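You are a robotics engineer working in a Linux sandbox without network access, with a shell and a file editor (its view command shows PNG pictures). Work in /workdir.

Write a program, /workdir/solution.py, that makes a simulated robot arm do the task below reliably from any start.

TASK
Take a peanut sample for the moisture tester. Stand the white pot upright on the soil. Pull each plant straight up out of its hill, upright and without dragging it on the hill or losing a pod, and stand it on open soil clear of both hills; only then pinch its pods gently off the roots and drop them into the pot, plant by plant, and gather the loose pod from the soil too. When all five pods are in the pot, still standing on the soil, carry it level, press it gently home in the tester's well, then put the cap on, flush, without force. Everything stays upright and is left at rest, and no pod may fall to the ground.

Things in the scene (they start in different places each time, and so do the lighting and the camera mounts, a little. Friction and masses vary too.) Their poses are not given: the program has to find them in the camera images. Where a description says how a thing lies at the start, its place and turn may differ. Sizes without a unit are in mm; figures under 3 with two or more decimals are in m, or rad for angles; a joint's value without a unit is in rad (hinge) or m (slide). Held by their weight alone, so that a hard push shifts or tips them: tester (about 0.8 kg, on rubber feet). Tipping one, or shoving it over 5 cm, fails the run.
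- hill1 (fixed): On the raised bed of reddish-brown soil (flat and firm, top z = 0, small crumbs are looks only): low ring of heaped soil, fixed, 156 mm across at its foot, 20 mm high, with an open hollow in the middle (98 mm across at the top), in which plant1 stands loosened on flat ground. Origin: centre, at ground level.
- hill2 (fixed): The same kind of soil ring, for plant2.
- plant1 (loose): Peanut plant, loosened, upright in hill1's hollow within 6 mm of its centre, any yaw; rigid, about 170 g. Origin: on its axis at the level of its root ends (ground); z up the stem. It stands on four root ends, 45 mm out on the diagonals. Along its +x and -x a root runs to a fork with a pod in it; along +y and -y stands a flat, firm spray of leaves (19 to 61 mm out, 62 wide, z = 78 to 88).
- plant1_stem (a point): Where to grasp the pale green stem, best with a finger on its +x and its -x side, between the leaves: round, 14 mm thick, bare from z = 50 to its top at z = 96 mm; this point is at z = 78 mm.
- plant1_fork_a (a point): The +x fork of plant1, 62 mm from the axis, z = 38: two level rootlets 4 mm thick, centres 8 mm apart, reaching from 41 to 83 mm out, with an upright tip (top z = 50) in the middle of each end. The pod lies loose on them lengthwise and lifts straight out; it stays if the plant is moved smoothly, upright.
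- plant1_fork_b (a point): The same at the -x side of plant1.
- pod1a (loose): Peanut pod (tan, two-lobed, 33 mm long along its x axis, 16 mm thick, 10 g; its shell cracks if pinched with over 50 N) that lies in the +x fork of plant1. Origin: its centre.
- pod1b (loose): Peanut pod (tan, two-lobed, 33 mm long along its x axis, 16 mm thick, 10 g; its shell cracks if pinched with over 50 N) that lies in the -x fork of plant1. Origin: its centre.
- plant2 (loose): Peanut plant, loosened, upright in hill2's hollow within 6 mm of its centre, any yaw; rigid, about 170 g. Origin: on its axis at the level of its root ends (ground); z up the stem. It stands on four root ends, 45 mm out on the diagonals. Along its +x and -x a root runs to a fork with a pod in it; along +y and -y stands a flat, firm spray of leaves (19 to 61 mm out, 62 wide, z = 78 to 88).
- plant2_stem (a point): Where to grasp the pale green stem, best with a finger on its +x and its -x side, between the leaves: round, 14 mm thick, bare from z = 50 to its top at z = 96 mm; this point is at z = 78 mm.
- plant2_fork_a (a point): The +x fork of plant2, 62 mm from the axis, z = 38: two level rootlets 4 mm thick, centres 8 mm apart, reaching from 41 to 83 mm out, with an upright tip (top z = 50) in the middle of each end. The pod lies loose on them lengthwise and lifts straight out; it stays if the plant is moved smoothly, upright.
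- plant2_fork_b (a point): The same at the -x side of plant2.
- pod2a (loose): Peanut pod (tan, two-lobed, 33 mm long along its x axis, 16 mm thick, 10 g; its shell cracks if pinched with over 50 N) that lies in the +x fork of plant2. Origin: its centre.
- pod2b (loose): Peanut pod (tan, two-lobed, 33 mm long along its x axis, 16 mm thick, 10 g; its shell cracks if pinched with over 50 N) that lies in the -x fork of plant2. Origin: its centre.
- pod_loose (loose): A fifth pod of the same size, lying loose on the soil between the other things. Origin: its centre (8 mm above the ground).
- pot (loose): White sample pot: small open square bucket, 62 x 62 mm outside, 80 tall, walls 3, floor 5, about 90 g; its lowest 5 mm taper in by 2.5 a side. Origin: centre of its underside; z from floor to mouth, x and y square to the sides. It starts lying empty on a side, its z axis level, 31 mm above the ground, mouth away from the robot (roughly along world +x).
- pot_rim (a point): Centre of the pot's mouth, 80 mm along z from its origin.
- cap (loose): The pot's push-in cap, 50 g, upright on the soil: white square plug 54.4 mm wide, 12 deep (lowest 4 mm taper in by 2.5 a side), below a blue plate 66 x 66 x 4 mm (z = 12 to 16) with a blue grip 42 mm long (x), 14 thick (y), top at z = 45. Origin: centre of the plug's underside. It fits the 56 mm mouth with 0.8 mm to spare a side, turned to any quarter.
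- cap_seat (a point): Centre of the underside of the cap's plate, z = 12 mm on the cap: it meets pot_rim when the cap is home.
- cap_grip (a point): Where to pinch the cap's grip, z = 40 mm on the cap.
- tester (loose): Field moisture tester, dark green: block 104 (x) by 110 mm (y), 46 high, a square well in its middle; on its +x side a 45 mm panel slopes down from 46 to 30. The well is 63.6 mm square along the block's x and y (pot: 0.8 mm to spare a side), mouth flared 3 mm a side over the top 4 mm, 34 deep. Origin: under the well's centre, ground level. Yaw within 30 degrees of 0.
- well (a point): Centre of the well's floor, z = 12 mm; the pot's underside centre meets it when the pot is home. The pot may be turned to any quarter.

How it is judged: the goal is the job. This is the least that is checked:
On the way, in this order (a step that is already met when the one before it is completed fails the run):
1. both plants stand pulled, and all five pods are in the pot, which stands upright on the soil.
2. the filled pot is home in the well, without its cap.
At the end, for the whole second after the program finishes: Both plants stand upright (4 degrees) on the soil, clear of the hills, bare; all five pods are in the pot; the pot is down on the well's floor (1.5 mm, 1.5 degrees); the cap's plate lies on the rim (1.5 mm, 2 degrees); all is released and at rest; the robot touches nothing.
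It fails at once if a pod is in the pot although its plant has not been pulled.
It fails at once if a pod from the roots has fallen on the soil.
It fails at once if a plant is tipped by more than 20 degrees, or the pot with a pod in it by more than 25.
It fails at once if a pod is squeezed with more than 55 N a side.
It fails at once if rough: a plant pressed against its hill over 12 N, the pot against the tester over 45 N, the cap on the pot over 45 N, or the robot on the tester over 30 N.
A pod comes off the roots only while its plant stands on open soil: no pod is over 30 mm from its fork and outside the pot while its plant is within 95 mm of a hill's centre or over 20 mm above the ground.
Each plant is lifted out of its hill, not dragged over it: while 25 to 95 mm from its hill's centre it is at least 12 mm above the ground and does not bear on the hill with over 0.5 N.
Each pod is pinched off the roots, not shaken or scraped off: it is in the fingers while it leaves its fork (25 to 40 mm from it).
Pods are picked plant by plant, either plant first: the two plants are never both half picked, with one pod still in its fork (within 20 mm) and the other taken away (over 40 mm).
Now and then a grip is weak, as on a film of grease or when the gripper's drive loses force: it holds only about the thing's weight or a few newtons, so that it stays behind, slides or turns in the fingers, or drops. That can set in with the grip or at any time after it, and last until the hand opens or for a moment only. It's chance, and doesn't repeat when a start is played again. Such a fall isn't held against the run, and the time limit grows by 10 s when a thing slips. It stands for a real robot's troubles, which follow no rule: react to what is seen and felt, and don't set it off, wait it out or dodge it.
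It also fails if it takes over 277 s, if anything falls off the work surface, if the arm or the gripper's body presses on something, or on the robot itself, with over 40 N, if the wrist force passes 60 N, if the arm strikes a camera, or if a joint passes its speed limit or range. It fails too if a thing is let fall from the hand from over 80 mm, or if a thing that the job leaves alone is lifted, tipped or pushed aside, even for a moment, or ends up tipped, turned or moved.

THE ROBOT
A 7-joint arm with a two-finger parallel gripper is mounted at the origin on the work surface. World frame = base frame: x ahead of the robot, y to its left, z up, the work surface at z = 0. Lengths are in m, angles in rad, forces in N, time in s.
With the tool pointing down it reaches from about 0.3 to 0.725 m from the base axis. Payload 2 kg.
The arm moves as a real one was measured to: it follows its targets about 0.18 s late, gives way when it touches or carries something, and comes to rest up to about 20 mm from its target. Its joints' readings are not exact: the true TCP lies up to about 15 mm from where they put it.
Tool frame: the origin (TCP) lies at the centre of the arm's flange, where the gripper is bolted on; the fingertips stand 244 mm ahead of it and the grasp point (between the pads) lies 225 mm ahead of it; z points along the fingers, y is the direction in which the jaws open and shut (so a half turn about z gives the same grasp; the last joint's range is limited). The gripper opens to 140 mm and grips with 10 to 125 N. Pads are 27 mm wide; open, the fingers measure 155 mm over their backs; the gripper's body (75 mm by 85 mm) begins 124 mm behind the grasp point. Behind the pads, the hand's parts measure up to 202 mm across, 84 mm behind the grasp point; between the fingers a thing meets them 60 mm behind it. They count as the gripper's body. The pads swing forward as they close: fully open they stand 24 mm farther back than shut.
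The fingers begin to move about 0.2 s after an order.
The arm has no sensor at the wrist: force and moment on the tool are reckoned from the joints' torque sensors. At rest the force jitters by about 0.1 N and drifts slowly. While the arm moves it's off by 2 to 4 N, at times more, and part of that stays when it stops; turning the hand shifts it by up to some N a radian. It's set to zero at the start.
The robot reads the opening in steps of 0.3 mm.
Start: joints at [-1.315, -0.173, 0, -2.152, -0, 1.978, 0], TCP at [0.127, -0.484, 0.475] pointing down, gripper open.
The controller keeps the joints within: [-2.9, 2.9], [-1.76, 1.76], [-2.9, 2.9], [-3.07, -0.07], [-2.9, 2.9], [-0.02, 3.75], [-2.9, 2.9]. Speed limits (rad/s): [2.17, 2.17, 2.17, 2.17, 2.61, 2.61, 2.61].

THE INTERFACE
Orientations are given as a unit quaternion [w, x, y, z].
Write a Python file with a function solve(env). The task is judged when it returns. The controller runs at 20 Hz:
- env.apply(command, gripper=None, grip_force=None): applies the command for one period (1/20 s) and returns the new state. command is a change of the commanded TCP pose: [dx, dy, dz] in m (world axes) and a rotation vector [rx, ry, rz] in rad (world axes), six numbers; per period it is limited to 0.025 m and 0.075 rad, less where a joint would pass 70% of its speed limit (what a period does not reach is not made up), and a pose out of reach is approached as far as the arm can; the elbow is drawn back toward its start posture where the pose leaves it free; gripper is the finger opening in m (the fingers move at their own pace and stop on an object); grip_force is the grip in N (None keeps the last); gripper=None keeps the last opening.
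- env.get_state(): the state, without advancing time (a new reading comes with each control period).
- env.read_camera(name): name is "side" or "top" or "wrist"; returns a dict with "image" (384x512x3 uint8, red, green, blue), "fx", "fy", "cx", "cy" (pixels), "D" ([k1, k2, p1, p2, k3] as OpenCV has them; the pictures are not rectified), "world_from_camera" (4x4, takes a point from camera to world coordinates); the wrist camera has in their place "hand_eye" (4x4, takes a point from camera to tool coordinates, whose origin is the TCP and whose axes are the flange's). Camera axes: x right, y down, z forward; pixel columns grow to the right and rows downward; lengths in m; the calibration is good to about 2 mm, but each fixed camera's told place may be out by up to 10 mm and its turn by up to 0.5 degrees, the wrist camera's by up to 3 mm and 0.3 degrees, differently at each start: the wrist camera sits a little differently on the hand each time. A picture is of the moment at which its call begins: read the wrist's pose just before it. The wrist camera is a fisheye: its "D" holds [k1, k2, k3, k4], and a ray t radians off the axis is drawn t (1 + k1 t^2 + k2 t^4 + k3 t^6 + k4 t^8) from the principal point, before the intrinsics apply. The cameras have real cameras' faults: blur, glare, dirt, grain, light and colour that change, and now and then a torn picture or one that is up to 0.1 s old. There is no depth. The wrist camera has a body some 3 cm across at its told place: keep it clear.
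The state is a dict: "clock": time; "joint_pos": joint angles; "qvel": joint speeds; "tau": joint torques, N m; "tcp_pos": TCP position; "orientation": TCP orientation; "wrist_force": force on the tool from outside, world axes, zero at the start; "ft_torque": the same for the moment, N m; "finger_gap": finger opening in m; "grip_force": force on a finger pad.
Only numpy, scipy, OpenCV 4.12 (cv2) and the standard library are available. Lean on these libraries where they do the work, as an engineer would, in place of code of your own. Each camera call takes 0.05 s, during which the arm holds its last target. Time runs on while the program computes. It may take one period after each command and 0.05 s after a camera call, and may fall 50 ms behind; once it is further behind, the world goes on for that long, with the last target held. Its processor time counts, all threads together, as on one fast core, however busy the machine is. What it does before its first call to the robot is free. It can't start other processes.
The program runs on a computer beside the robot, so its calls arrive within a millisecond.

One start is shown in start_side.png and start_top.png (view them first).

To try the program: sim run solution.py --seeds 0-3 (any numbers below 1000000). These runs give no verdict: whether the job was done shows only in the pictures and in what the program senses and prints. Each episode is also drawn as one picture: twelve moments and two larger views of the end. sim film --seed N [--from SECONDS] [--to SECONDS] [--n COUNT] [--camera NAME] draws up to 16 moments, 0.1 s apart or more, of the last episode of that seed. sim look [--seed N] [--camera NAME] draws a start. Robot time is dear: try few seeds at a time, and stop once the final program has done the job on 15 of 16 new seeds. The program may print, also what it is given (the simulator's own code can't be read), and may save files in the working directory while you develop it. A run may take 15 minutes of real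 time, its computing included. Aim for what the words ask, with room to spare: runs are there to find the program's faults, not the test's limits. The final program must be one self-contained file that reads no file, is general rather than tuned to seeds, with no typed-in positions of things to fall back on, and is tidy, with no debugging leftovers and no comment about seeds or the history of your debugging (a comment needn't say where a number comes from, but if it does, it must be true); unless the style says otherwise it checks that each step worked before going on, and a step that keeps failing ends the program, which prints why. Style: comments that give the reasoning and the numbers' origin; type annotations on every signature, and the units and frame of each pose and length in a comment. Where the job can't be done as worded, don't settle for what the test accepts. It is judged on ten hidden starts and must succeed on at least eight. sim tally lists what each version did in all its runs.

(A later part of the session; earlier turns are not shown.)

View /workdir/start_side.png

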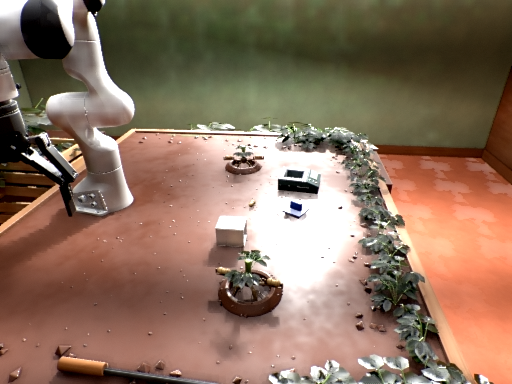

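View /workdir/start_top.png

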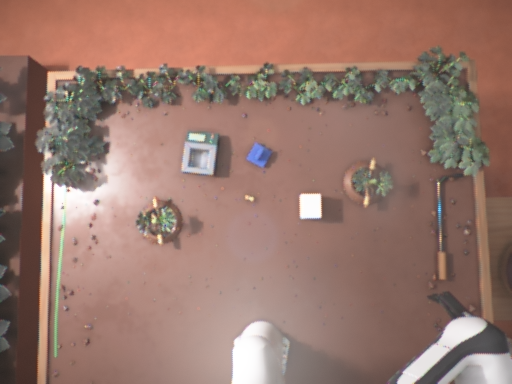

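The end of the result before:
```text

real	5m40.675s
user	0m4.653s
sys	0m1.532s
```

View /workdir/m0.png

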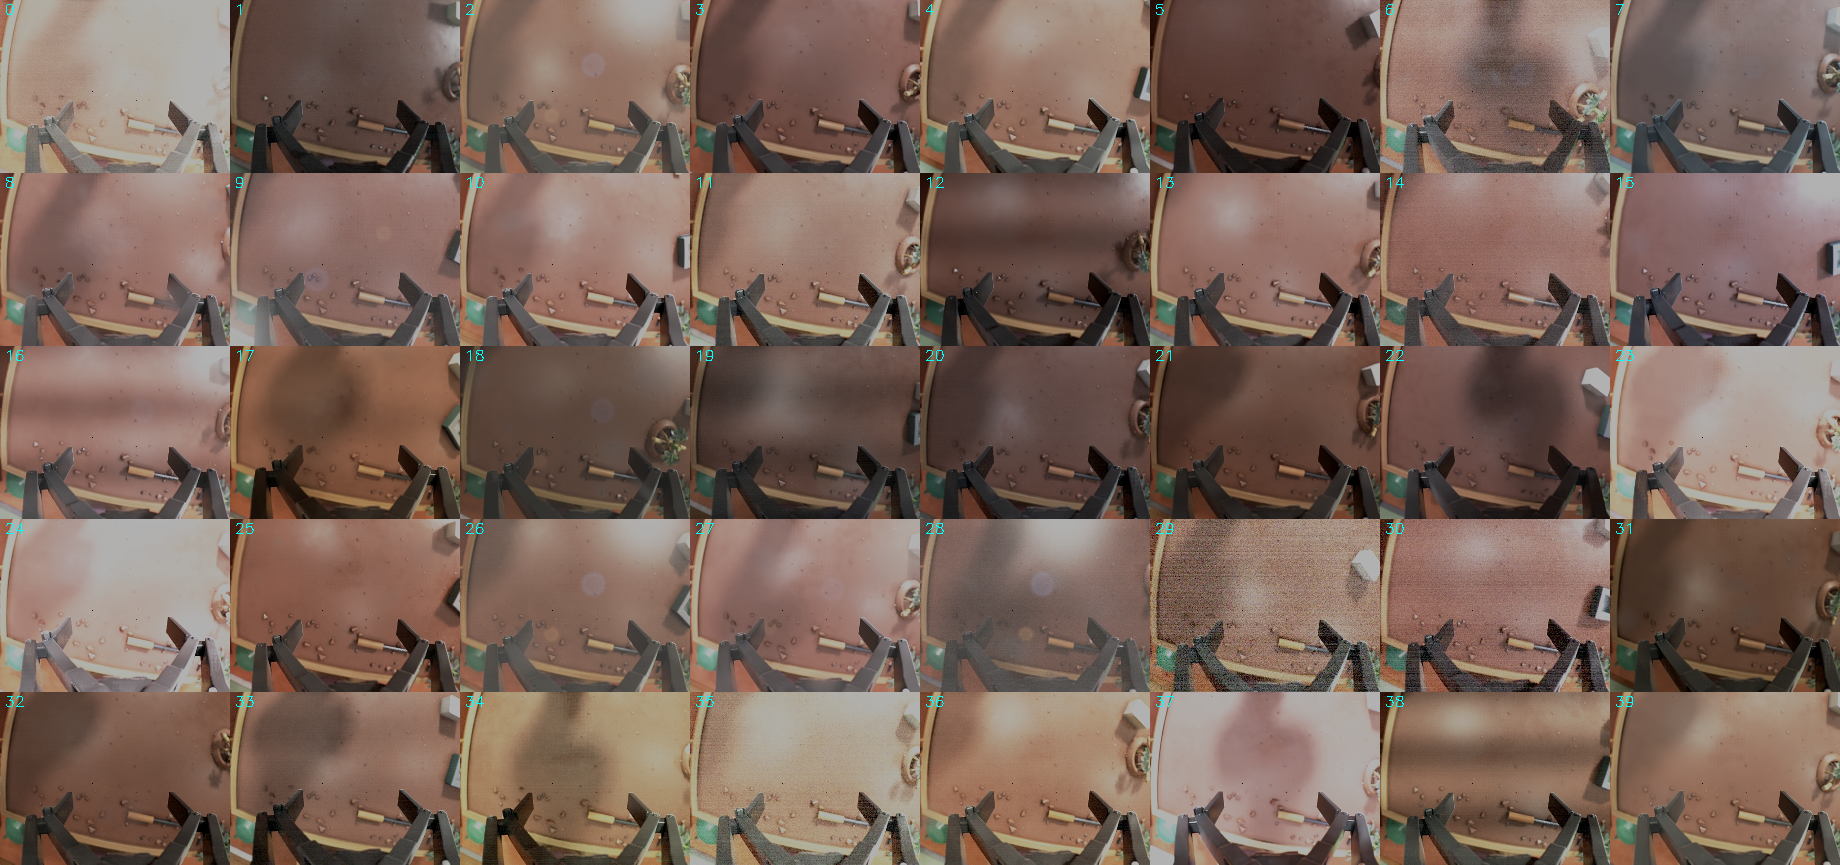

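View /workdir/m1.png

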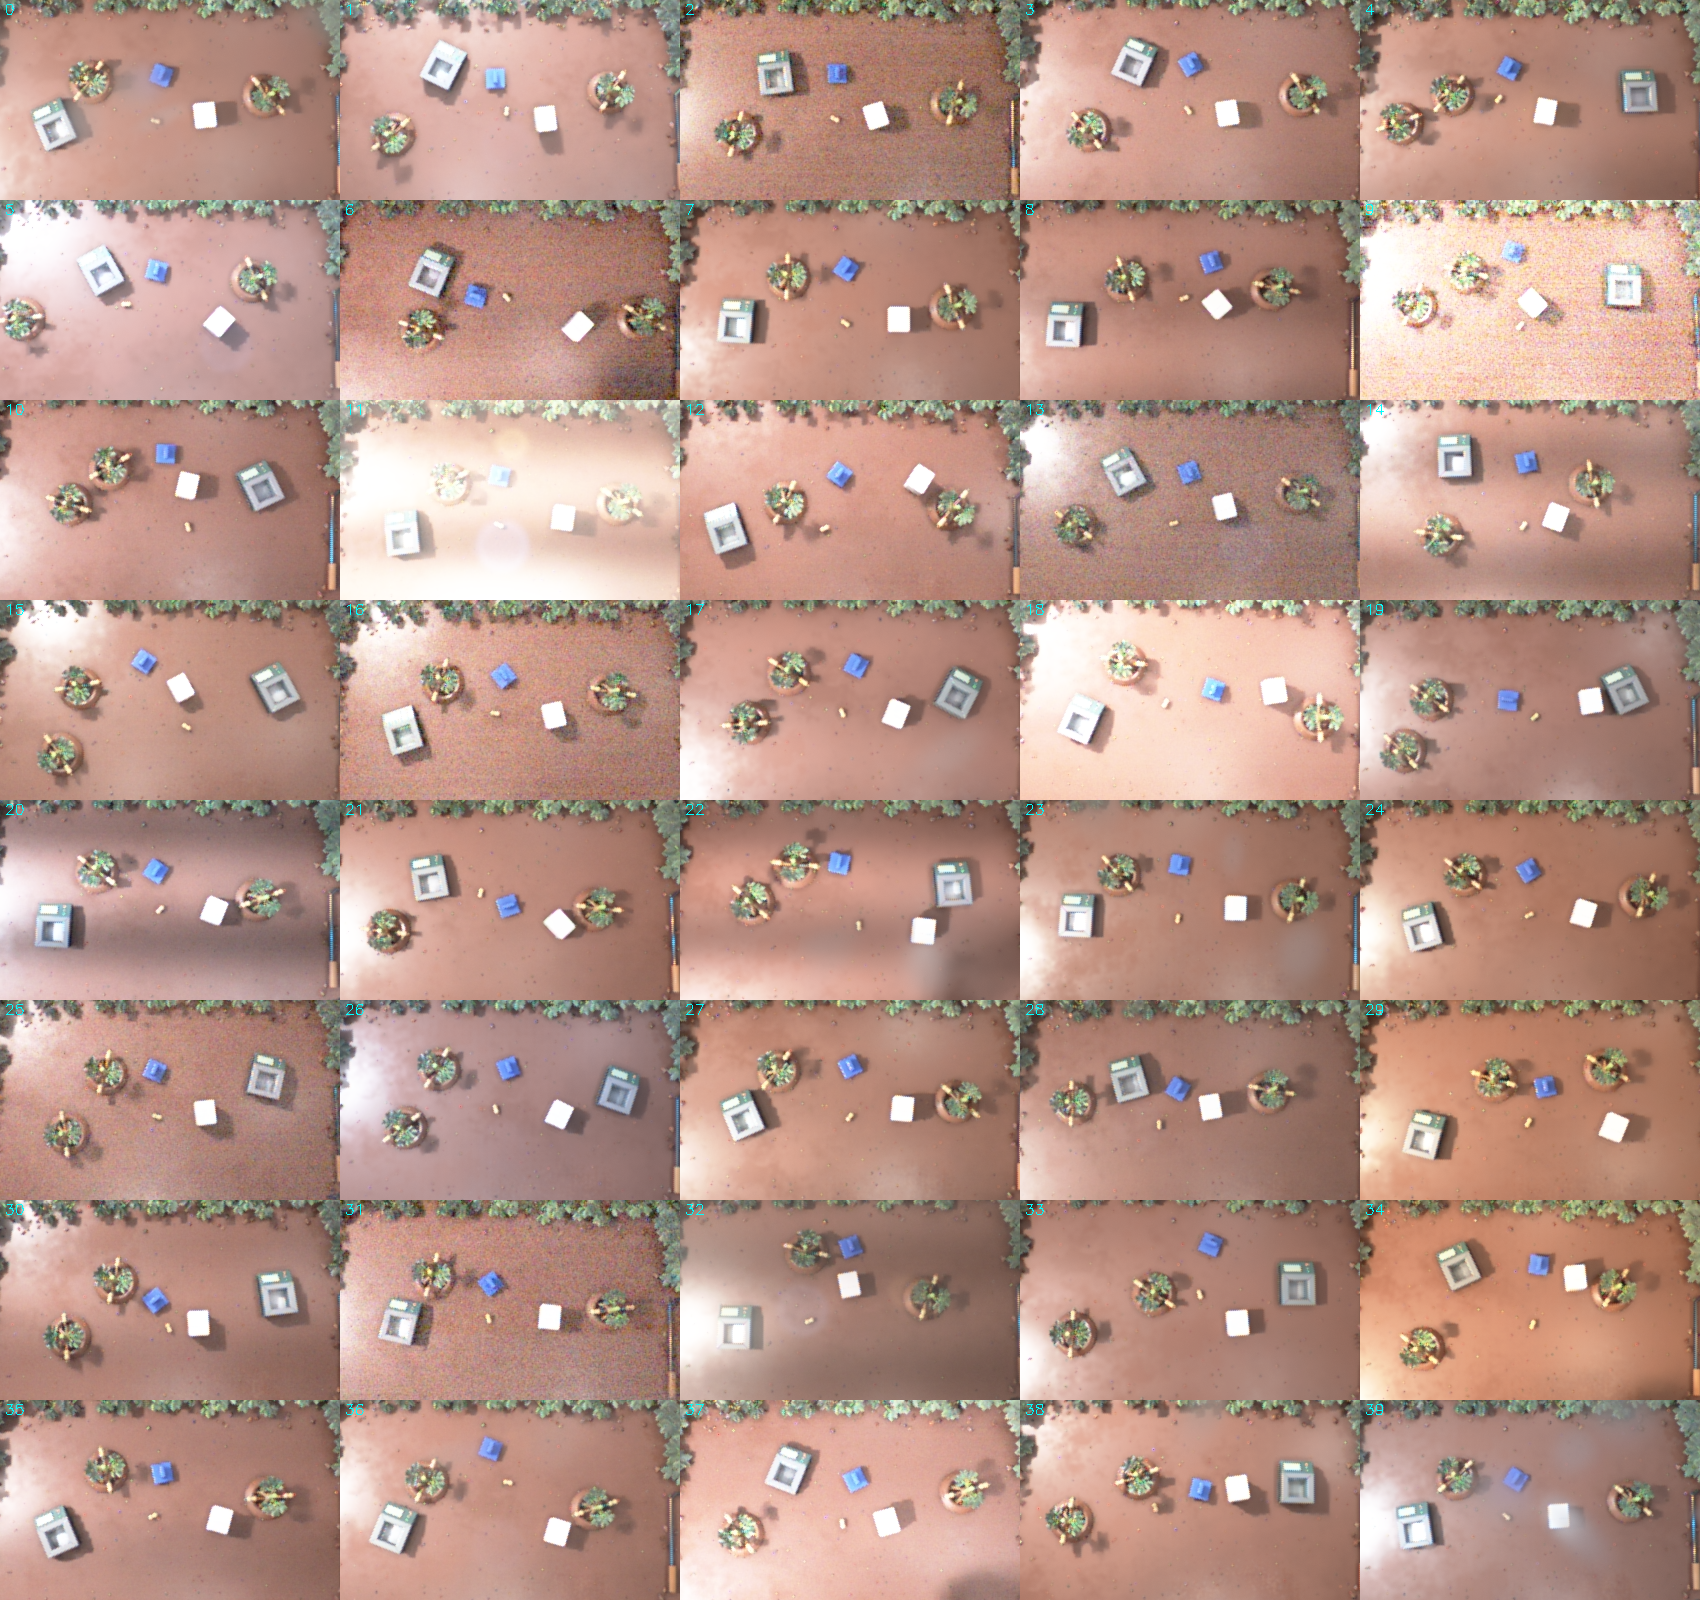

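```bash
cd /workdir; cat > dev/kin.py <<'E'
import numpy as np
from scipy.spatial.transform import Rotation as Ro
DH=[(0,.333,0),(0,0,-1),(0,.316,1),(.0825,0,1),(-.0825,.384,-1),(0,0,1),(.088,.107,1)]
def fk(q):
    T=np.eye(4); z=[];o=[]
    for (a,d,s),t in zip(DH,q):
        ca,sa=(1,0) if s==0 else (0,s); c,n=np.cos(t),np.sin(t)
        T=T@np.array([[c,-n,0,a],[n*ca,c*ca,-sa,-sa*d],[n*sa,c*sa,ca,ca*d],[0,0,0,1]]); z.append(T[:3,2]); o.append(T[:3,3])
    z=np.array(z);o=np.array(o)
    return T,np.vstack([np.cross(z,T[:3,3]-o).T,z.T])
def rot(s):
    q=s['orientation']; return Ro.from_quat([q[1],q[2],q[3],q[0]])
def plot(series,path,w=1800,h=150):
    import cv2
    out=[]
    for name,ys in series:
        im=np.full((h,w,3),255,np.uint8); lo=min(np.min(y) for y in ys); hi=max(np.max(y) for y in ys)+1e-9
        f=lambda y:(h-5-(y-lo)/(hi-lo)*(h-10))
        cv2.line(im,(0,int(f(0))),(w,int(f(0))),(200,200,200))
        for y,c in zip(ys,[(255,0,0),(0,0,255),(0,150,0),(0,0,0)]):
            cv2.polylines(im,[np.c_[np.linspace(0,w,len(y)),f(np.array(y))].astype(np.int32)],False,c,1,cv2.LINE_AA)
        cv2.putText(im,f'{name} [{lo:.3g},{hi:.3g}]',(3,14),0,.5,(0,0,0)); im[-1]=0; out.append(im)
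    cv2.imwrite(path,np.vstack(out))
E
cat > dev/a1.py <<'E'
import pickle,sys; sys.path.insert(0,'dev')
from kin import *
np.set_printoptions(precision=4,suppress=True,linewidth=150)
d=pickle.load(open('data/e1_1.pkl','rb')); L=d['log']
for i in (0,100,500):
    s=L[i][0]; T,J=fk(s['joint_pos']); print(T[:3,3]-s['tcp_pos'],(Ro.from_matrix(T[:3,:3]).inv()*rot(s)).as_rotvec(),s['joint_pos'])
q=np.array([l[0]['joint_pos'] for l in L]); v=np.array([l[0]['qvel'] for l in L])
# commanded joints: IK with null-space pull
q0=np.array([-1.315,-.173,0,-2.152,0,1.978,0]); qc=[]
for (s,p,R) in L:
    x=s['joint_pos'].copy()
    for k in range(4):
        T,J=fk(x); e=np.r_[p-T[:3,3],(Ro.from_quat(R)*Ro.from_matrix(T[:3,:3]).inv()).as_rotvec()]; x+=np.linalg.pinv(J)@e
    qc.append(x)
qc=np.array(qc); e=qc-q
plot([(f'j{j+1}',[np.clip(e[:,j]-.18*v[:,j],-.04,.04),np.clip(v[:,j]/10,-.04,.04)]) for j in range(7)]+[('q3,q5',[q[:,2],q[:,4]]),('gap',[[l[0]['finger_gap'] for l in L]]),('F',list(np.array([l[0]['wrist_force'] for l in L]).T))],'m0.png')
for j in range(7):
    m=abs(v[:,j])>.02; a=np.gradient(v[:,j])*20
    A=np.c_[v[m,j],np.sign(v[m,j]),np.ones(m.sum()),a[m]]; c=np.linalg.lstsq(A,e[m,j],rcond=None)[0]; print(j+1,c,np.std(A@c-e[m,j]))
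print([ (round(l[0]['clock'],2),round(l[0]['finger_gap'],4)) for l in L if 22<l[0]['clock']<26])
E
python3 dev/a1.py
```

View /workdir/m0.png

```text
[-0.  0. -0.] [ 0.  0. -0.] [-1.315  -0.1738  0.     -2.1555  0.      1.9784  0.    ]
[-0.  0. -0.] [ 0.  0. -0.] [-0.4352 -0.0658  0.1517 -2.4359  0.0398  2.3535 -0.3248]
[-0. -0. -0.] [ 0.  0. -0.] [-0.0219  0.0688  0.0183 -2.4265 -0.0143  2.4838  0.0197]
1 [ 0.1557  0.003  -0.0038  0.0178] 0.007275633059176068
2 [ 0.2021  0.0105 -0.0073  0.0244] 0.021397622029998092
3 [ 0.1732 -0.      0.0039  0.0059] 0.006641858334854882
4 [0.2237 0.0144 0.0041 0.0177] 0.021680920185902525
5 [ 0.1921  0.0118 -0.0047  0.0071] 0.004134479709531544
6 [ 0.138   0.0296 -0.0083  0.0154] 0.0097644255889193
7 [ 0.1751  0.0251 -0.0001  0.0125] 0.005787045195609735
[(22.05, 0.1401), (22.1, 0.1401), (22.25, 0.1401), (22.3, 0.1401), (22.35, 0.1401), (22.4, 0.1401), (22.45, 0.13), (22.5, 0.1177), (22.55, 0.1052), (22.6, 0.1002), (22.65, 0.0999), (22.7, 0.0999), (22.75, 0.0999), (22.8, 0.0999), (22.85, 0.0999), (22.9, 0.0999), (22.95, 0.0999), (23.0, 0.0999), (23.05, 0.0999), (23.2, 0.0999), (23.25, 0.0999), (23.3, 0.0999), (23.35, 0.0999), (23.4, 0.0901), (23.45, 0.0776), (23.5, 0.0653), (23.55, 0.0603), (23.6, 0.06), (23.65, 0.06), (23.7, 0.06), (23.75, 0.06), (23.8, 0.06), (23.85, 0.06), (23.9, 0.06), (23.95, 0.06), (24.0, 0.06), (24.15, 0.06), (24.2, 0.06), (24.25, 0.06), (24.3, 0.06), (24.35, 0.0499), (24.4, 0.0377), (24.45, 0.0304), (24.5, 0.0301), (24.55, 0.0301), (24.6, 0.0301), (24.65, 0.0301), (24.7, 0.0301), (24.75, 0.0301), (24.8, 0.0301), (24.85, 0.0301), (24.9, 0.0301), (24.95, 0.0301), (25.1, 0.0301), (25.15, 0.0301), (25.2, 0.0301), (25.25, 0.0301), (25.3, 0.0201), (25.35, 0.0075), (25.4, 0.0003), (25.45, 0.0), (25.5, 0.0), (25.55, 0.0), (25.6, 0.0), (25.65, 0.0), (25.7, 0.0), (25.75, 0.0), (25.8, 0.0), (25.85, 0.0), (25.9, 0.0)]
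```

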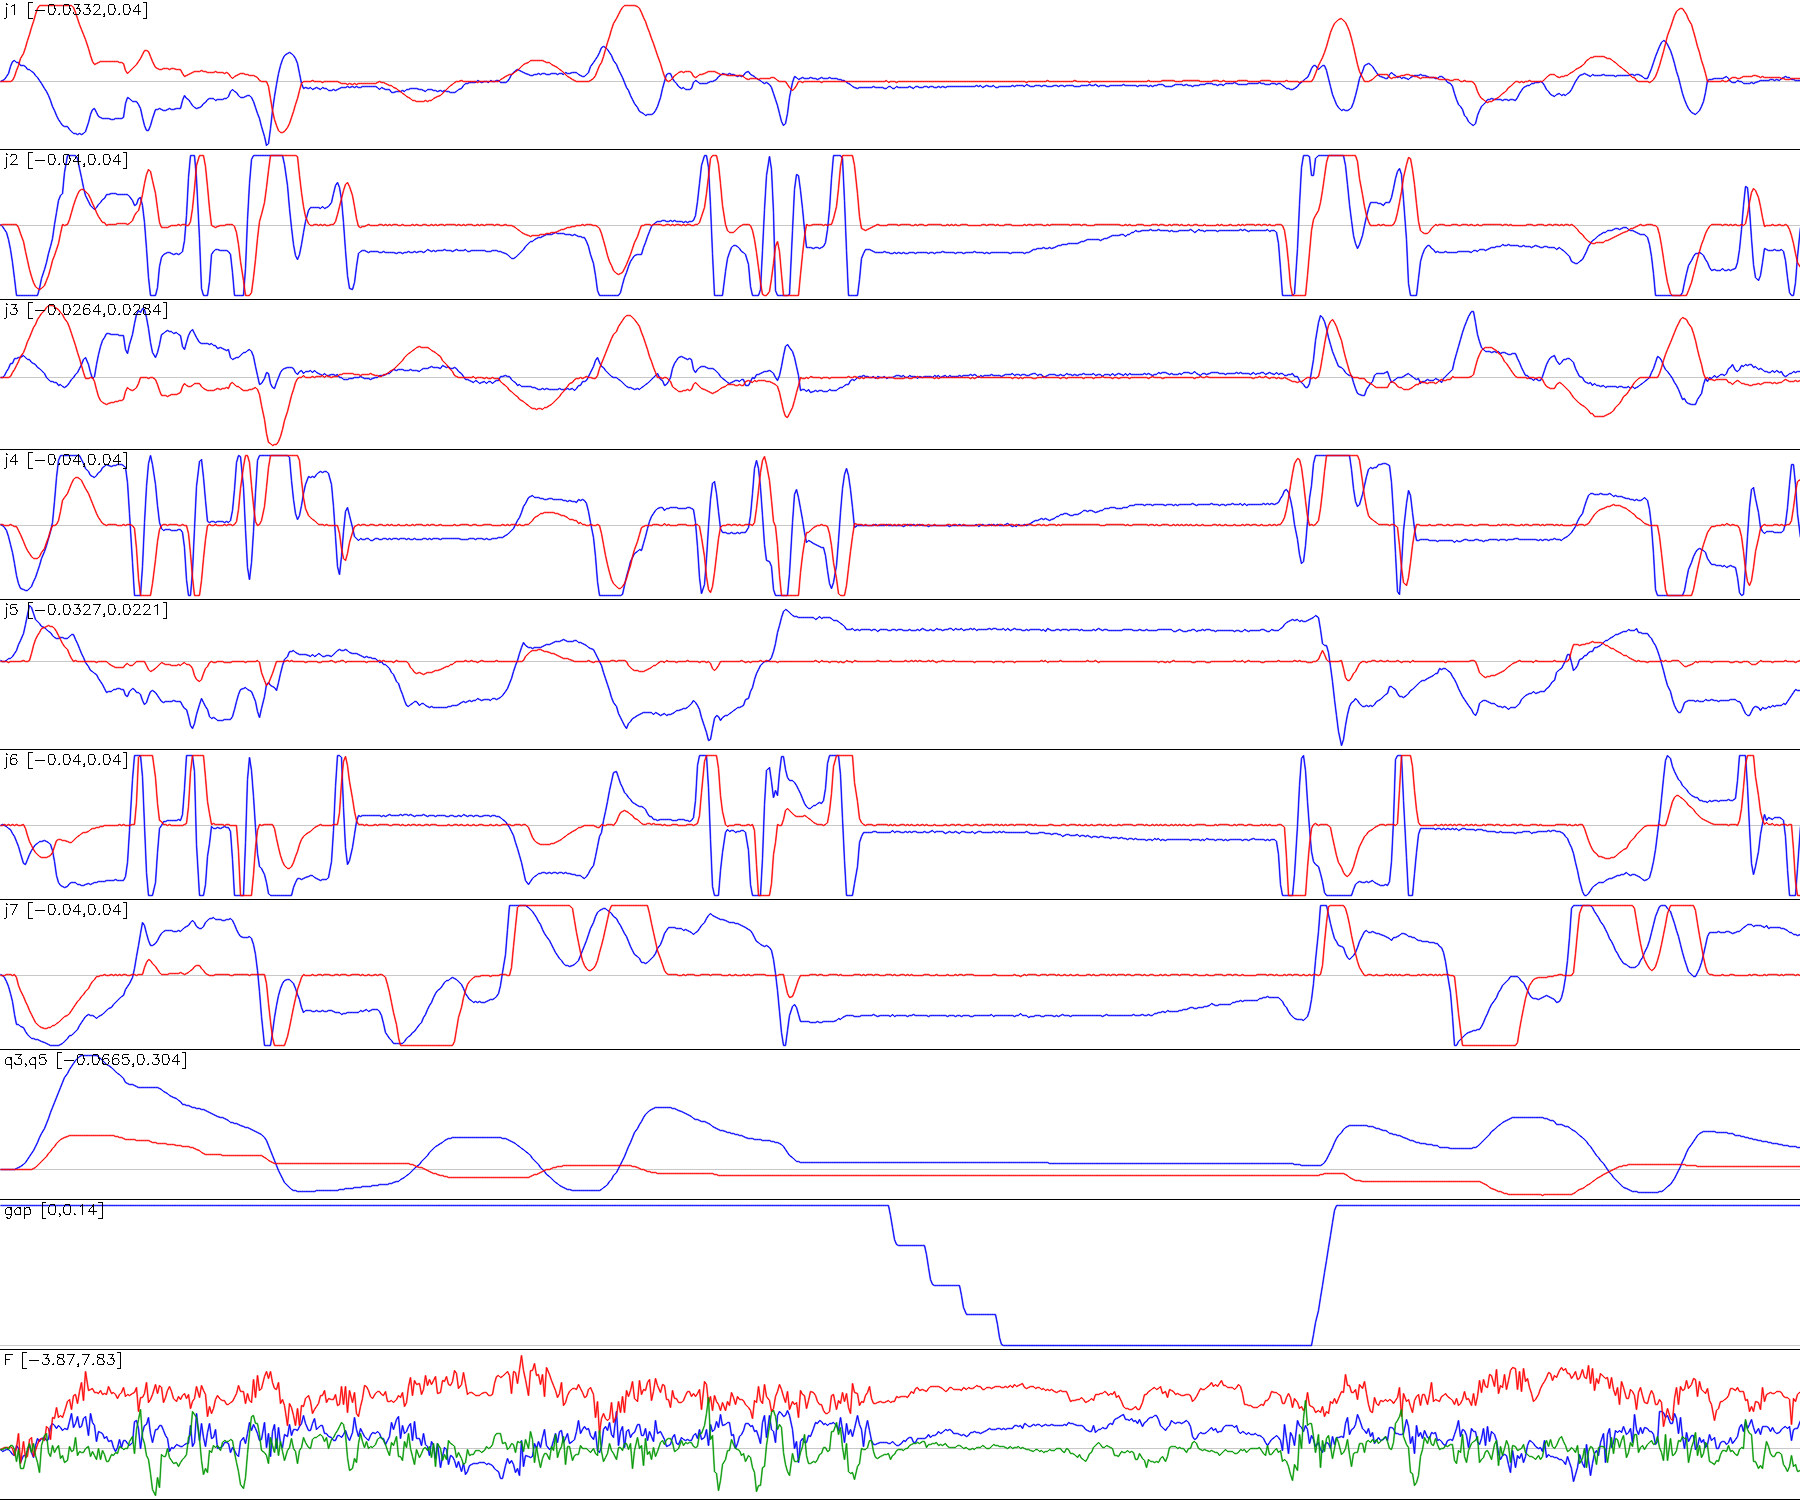

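```bash
cd /workdir; cat > dev/a2.py <<'E'
import pickle,sys; sys.path.insert(0,'dev')
from kin import *
from scipy.optimize import least_squares
np.set_printoptions(precision=4,suppress=True,linewidth=150)
q0=np.array([-1.315,-.173,0,-2.152,0,1.978,0])
d=pickle.load(open('data/e1_1.pkl','rb')); L=d['log']
t=np.array([l[0]['clock'] for l in L]);q=np.array([l[0]['joint_pos'] for l in L]); v=np.array([l[0]['qvel'] for l in L])
Js=np.array([fk(x)[1] for x in q])
def cmdq(k):
    x=q0.copy(); qc=[]
    for (s,p,R) in L:
        T,J=fk(x); x=x+k*(np.eye(7)-np.linalg.pinv(J)@J)@(q0-x)
        for i in range(2):
            T,J=fk(x); e=np.r_[p-T[:3,3],(Ro.from_quat(R)*Ro.from_matrix(T[:3,:3]).inv()).as_rotvec()]; x=x+np.linalg.pinv(J)@e
        qc.append(x)
    return np.array(qc)
for k in (0.01,0.02,.03,.04,.05,.1):
    qc=cmdq(k); print(k,np.std(qc[:-3,2]-q[3:,2]),np.std(qc[:-3,0]-q[3:,0]))
ks=np.array([.01,.015,.02,.03,.04,.05,.07]);QC=np.array([cmdq(k) for k in ks])
from scipy.interpolate import interp1d
QI=interp1d(ks,QC,axis=0,kind='cubic',fill_value='extrapolate')
a=np.gradient(v,t,axis=0)
Kq=np.array([40,30,50,25,35,25,10.]);
def tq(x):
    qc=QI(x[0]); qd=np.array([np.interp(t-x[1],t,qc[:,j]) for j in range(7)]).T
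    Kx=np.r_[[x[2]]*3,[x[3]]*3]; Dx=np.r_[[x[4]]*3,[x[5]]*3]; Mx=np.r_[[x[6]]*3,[x[7]]*3]
    F=Kx*np.einsum('nij,nj->ni',Js,qd-q)-Dx*np.einsum('nij,nj->ni',Js,v)-Mx*np.einsum('nij,nj->ni',Js,a)
    return Kq*(qd-q)+np.einsum('nij,ni->nj',Js,F)-x[8:15]*v-x[15:22]*a
m=abs(v)>.015; m[np.r_[False,np.diff(t)>.06]]=False
def res(x): return (tq(x)-x[22:29]*np.sign(v)-x[29:36])[m]
x0=np.r_[.03,.05,400,15,37,2,3,.05,[4,6,5,5,3,2,1],[.3]*7,[.5]*7,[0]*7]
r=least_squares(res,x0,loss='soft_l1',f_scale=.1,x_scale=np.abs(x0)+.01); x=r.x
print(x[:8]);print(x[8:].reshape(4,7)); print(np.std(r.fun),np.median(abs(r.fun)))
T=tq(x)
plot([(f'j{j+1}',[np.clip(T[:,j],-2.5,2.5),x[22+j]*np.sign(v[:,j])*m[:,j]+x[29+j]]) for j in range(7)],'m0.png')
E
python3 dev/a2.py
```

View /workdir/m0.png

```text
0.01 0.16005249930070484 0.15906328504301628
0.02 0.1617531569843066 0.1644446115576697
0.03 0.165084484540523 0.16895346392077218
0.04 0.16761223969388753 0.17198503320726594
0.05 0.1693935927374788 0.17403775252928563
0.1 0.17326601532815974 0.17840441438251797
[  0.0258   0.0383 -55.3592  -1.4742 -15.8128   0.5168  -0.9009  -0.0695]
[[ 14.3915   7.2176  24.4869   5.4502  88.7016   2.7063   0.5517]
 [  1.9923   0.4967  -1.1209   0.2401  -0.0685   0.2567   0.2015]
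 [ -0.9228   0.084   -2.4753   0.5304  -4.0973   0.7037   0.263 ]
 [-15.6211  -0.0048  21.8215   0.2768  -6.0713  -0.3624   1.0919]]
4.8636321110457805 0.6597559008908143
```

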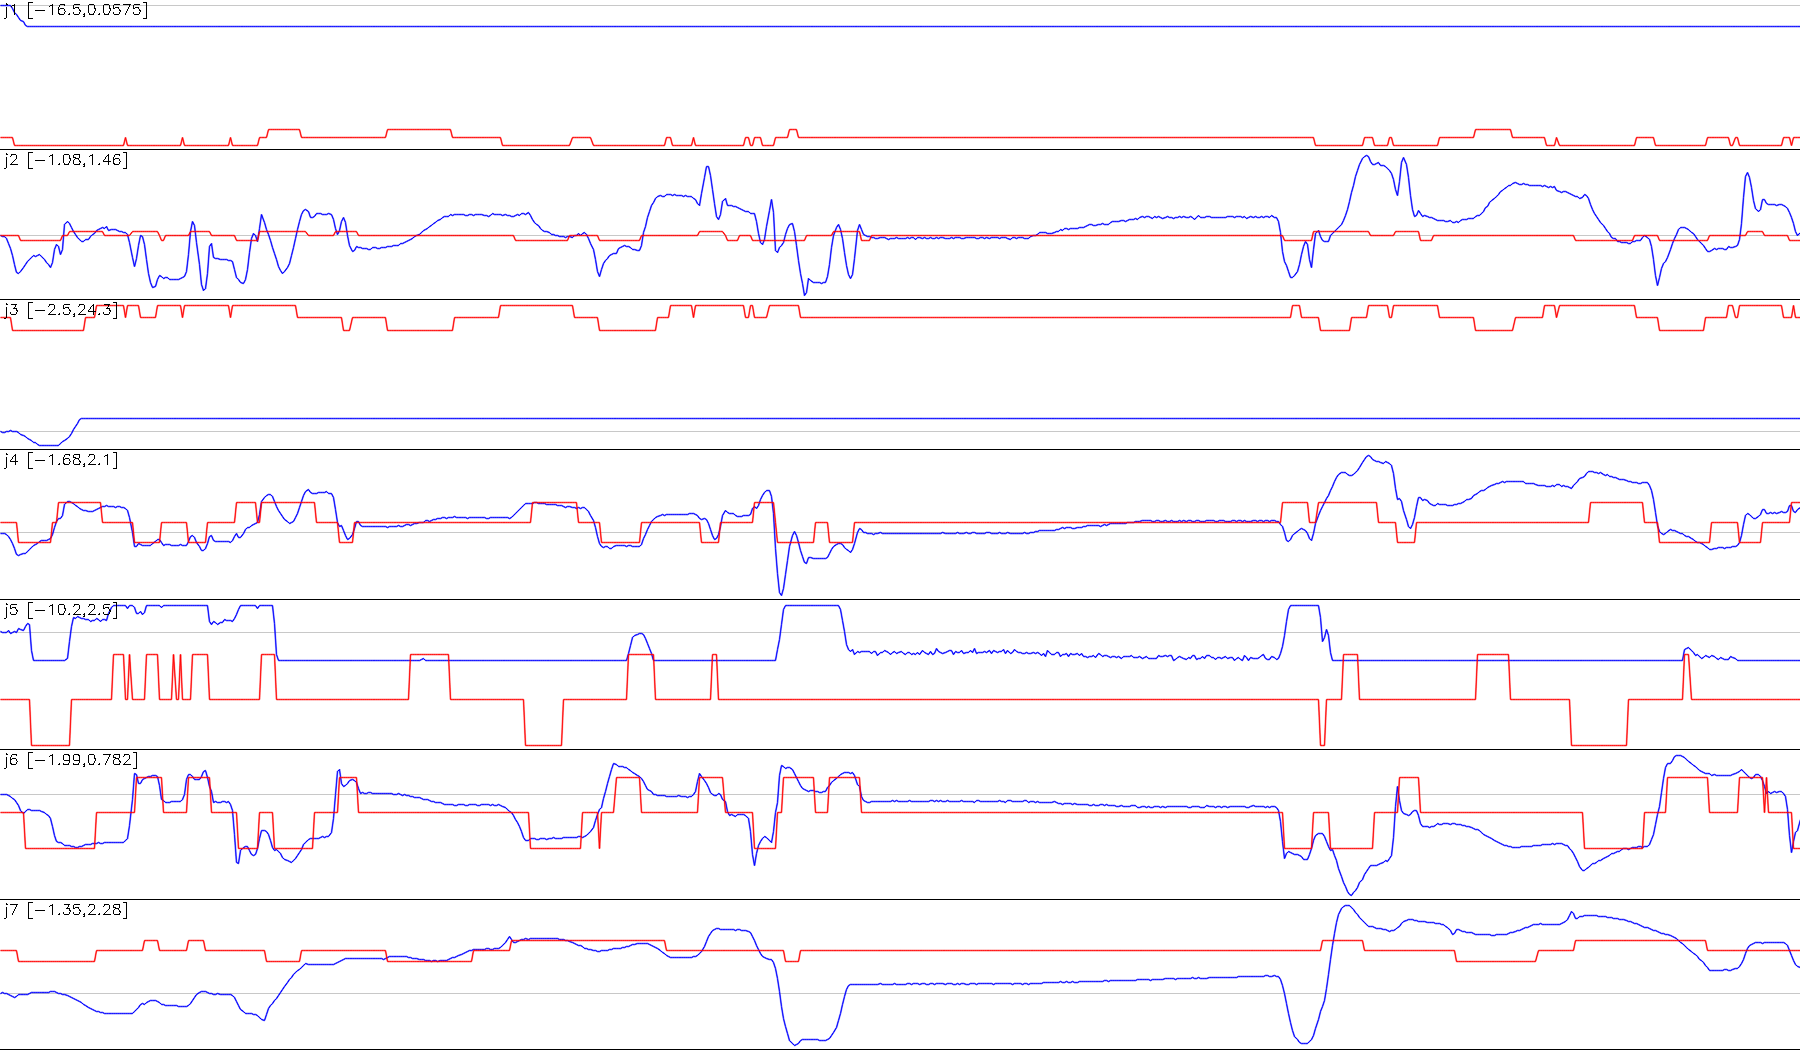

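```bash
cd /workdir; sed -i 's/@(q0-x)$/@((q0-x)*np.array([0,0,1,0,0,0,0]))/; s/ks=np.array(\[.01,.015,.02,.03,.04,.05,.07\])/ks=np.array([.01,.02,.03,.04,.05,.07,.1])/' dev/a2.py; python3 dev/a2.py
```

View /workdir/m0.png

```text
0.01 0.05140075949628954 0.05056138462977396
0.02 0.03474960857890562 0.0351809686439057
0.03 0.02030863058539031 0.020560557634409594
0.04 0.013128402126221544 0.012436045700567359
0.05 0.0152133741359032 0.014164984954498427
0.1 0.0397439284046687 0.04010617924436599
[  0.0457   0.0685 226.4221   8.8501  16.8813   1.1316   2.7269  -0.0352]
[[ 4.0204  5.8225  7.2066  4.965   3.8719  2.1984  1.0252]
 [ 0.2128  0.6718  0.1179  0.0789  0.034   0.1593  0.0648]
 [ 0.7849  0.8677  0.7618  0.8191  0.6858  0.5678  0.4047]
 [ 0.0345 -0.8301 -0.2037  0.4894 -0.1195 -0.1762  0.0022]]
0.19431250477078213 0.08062020807404333
```

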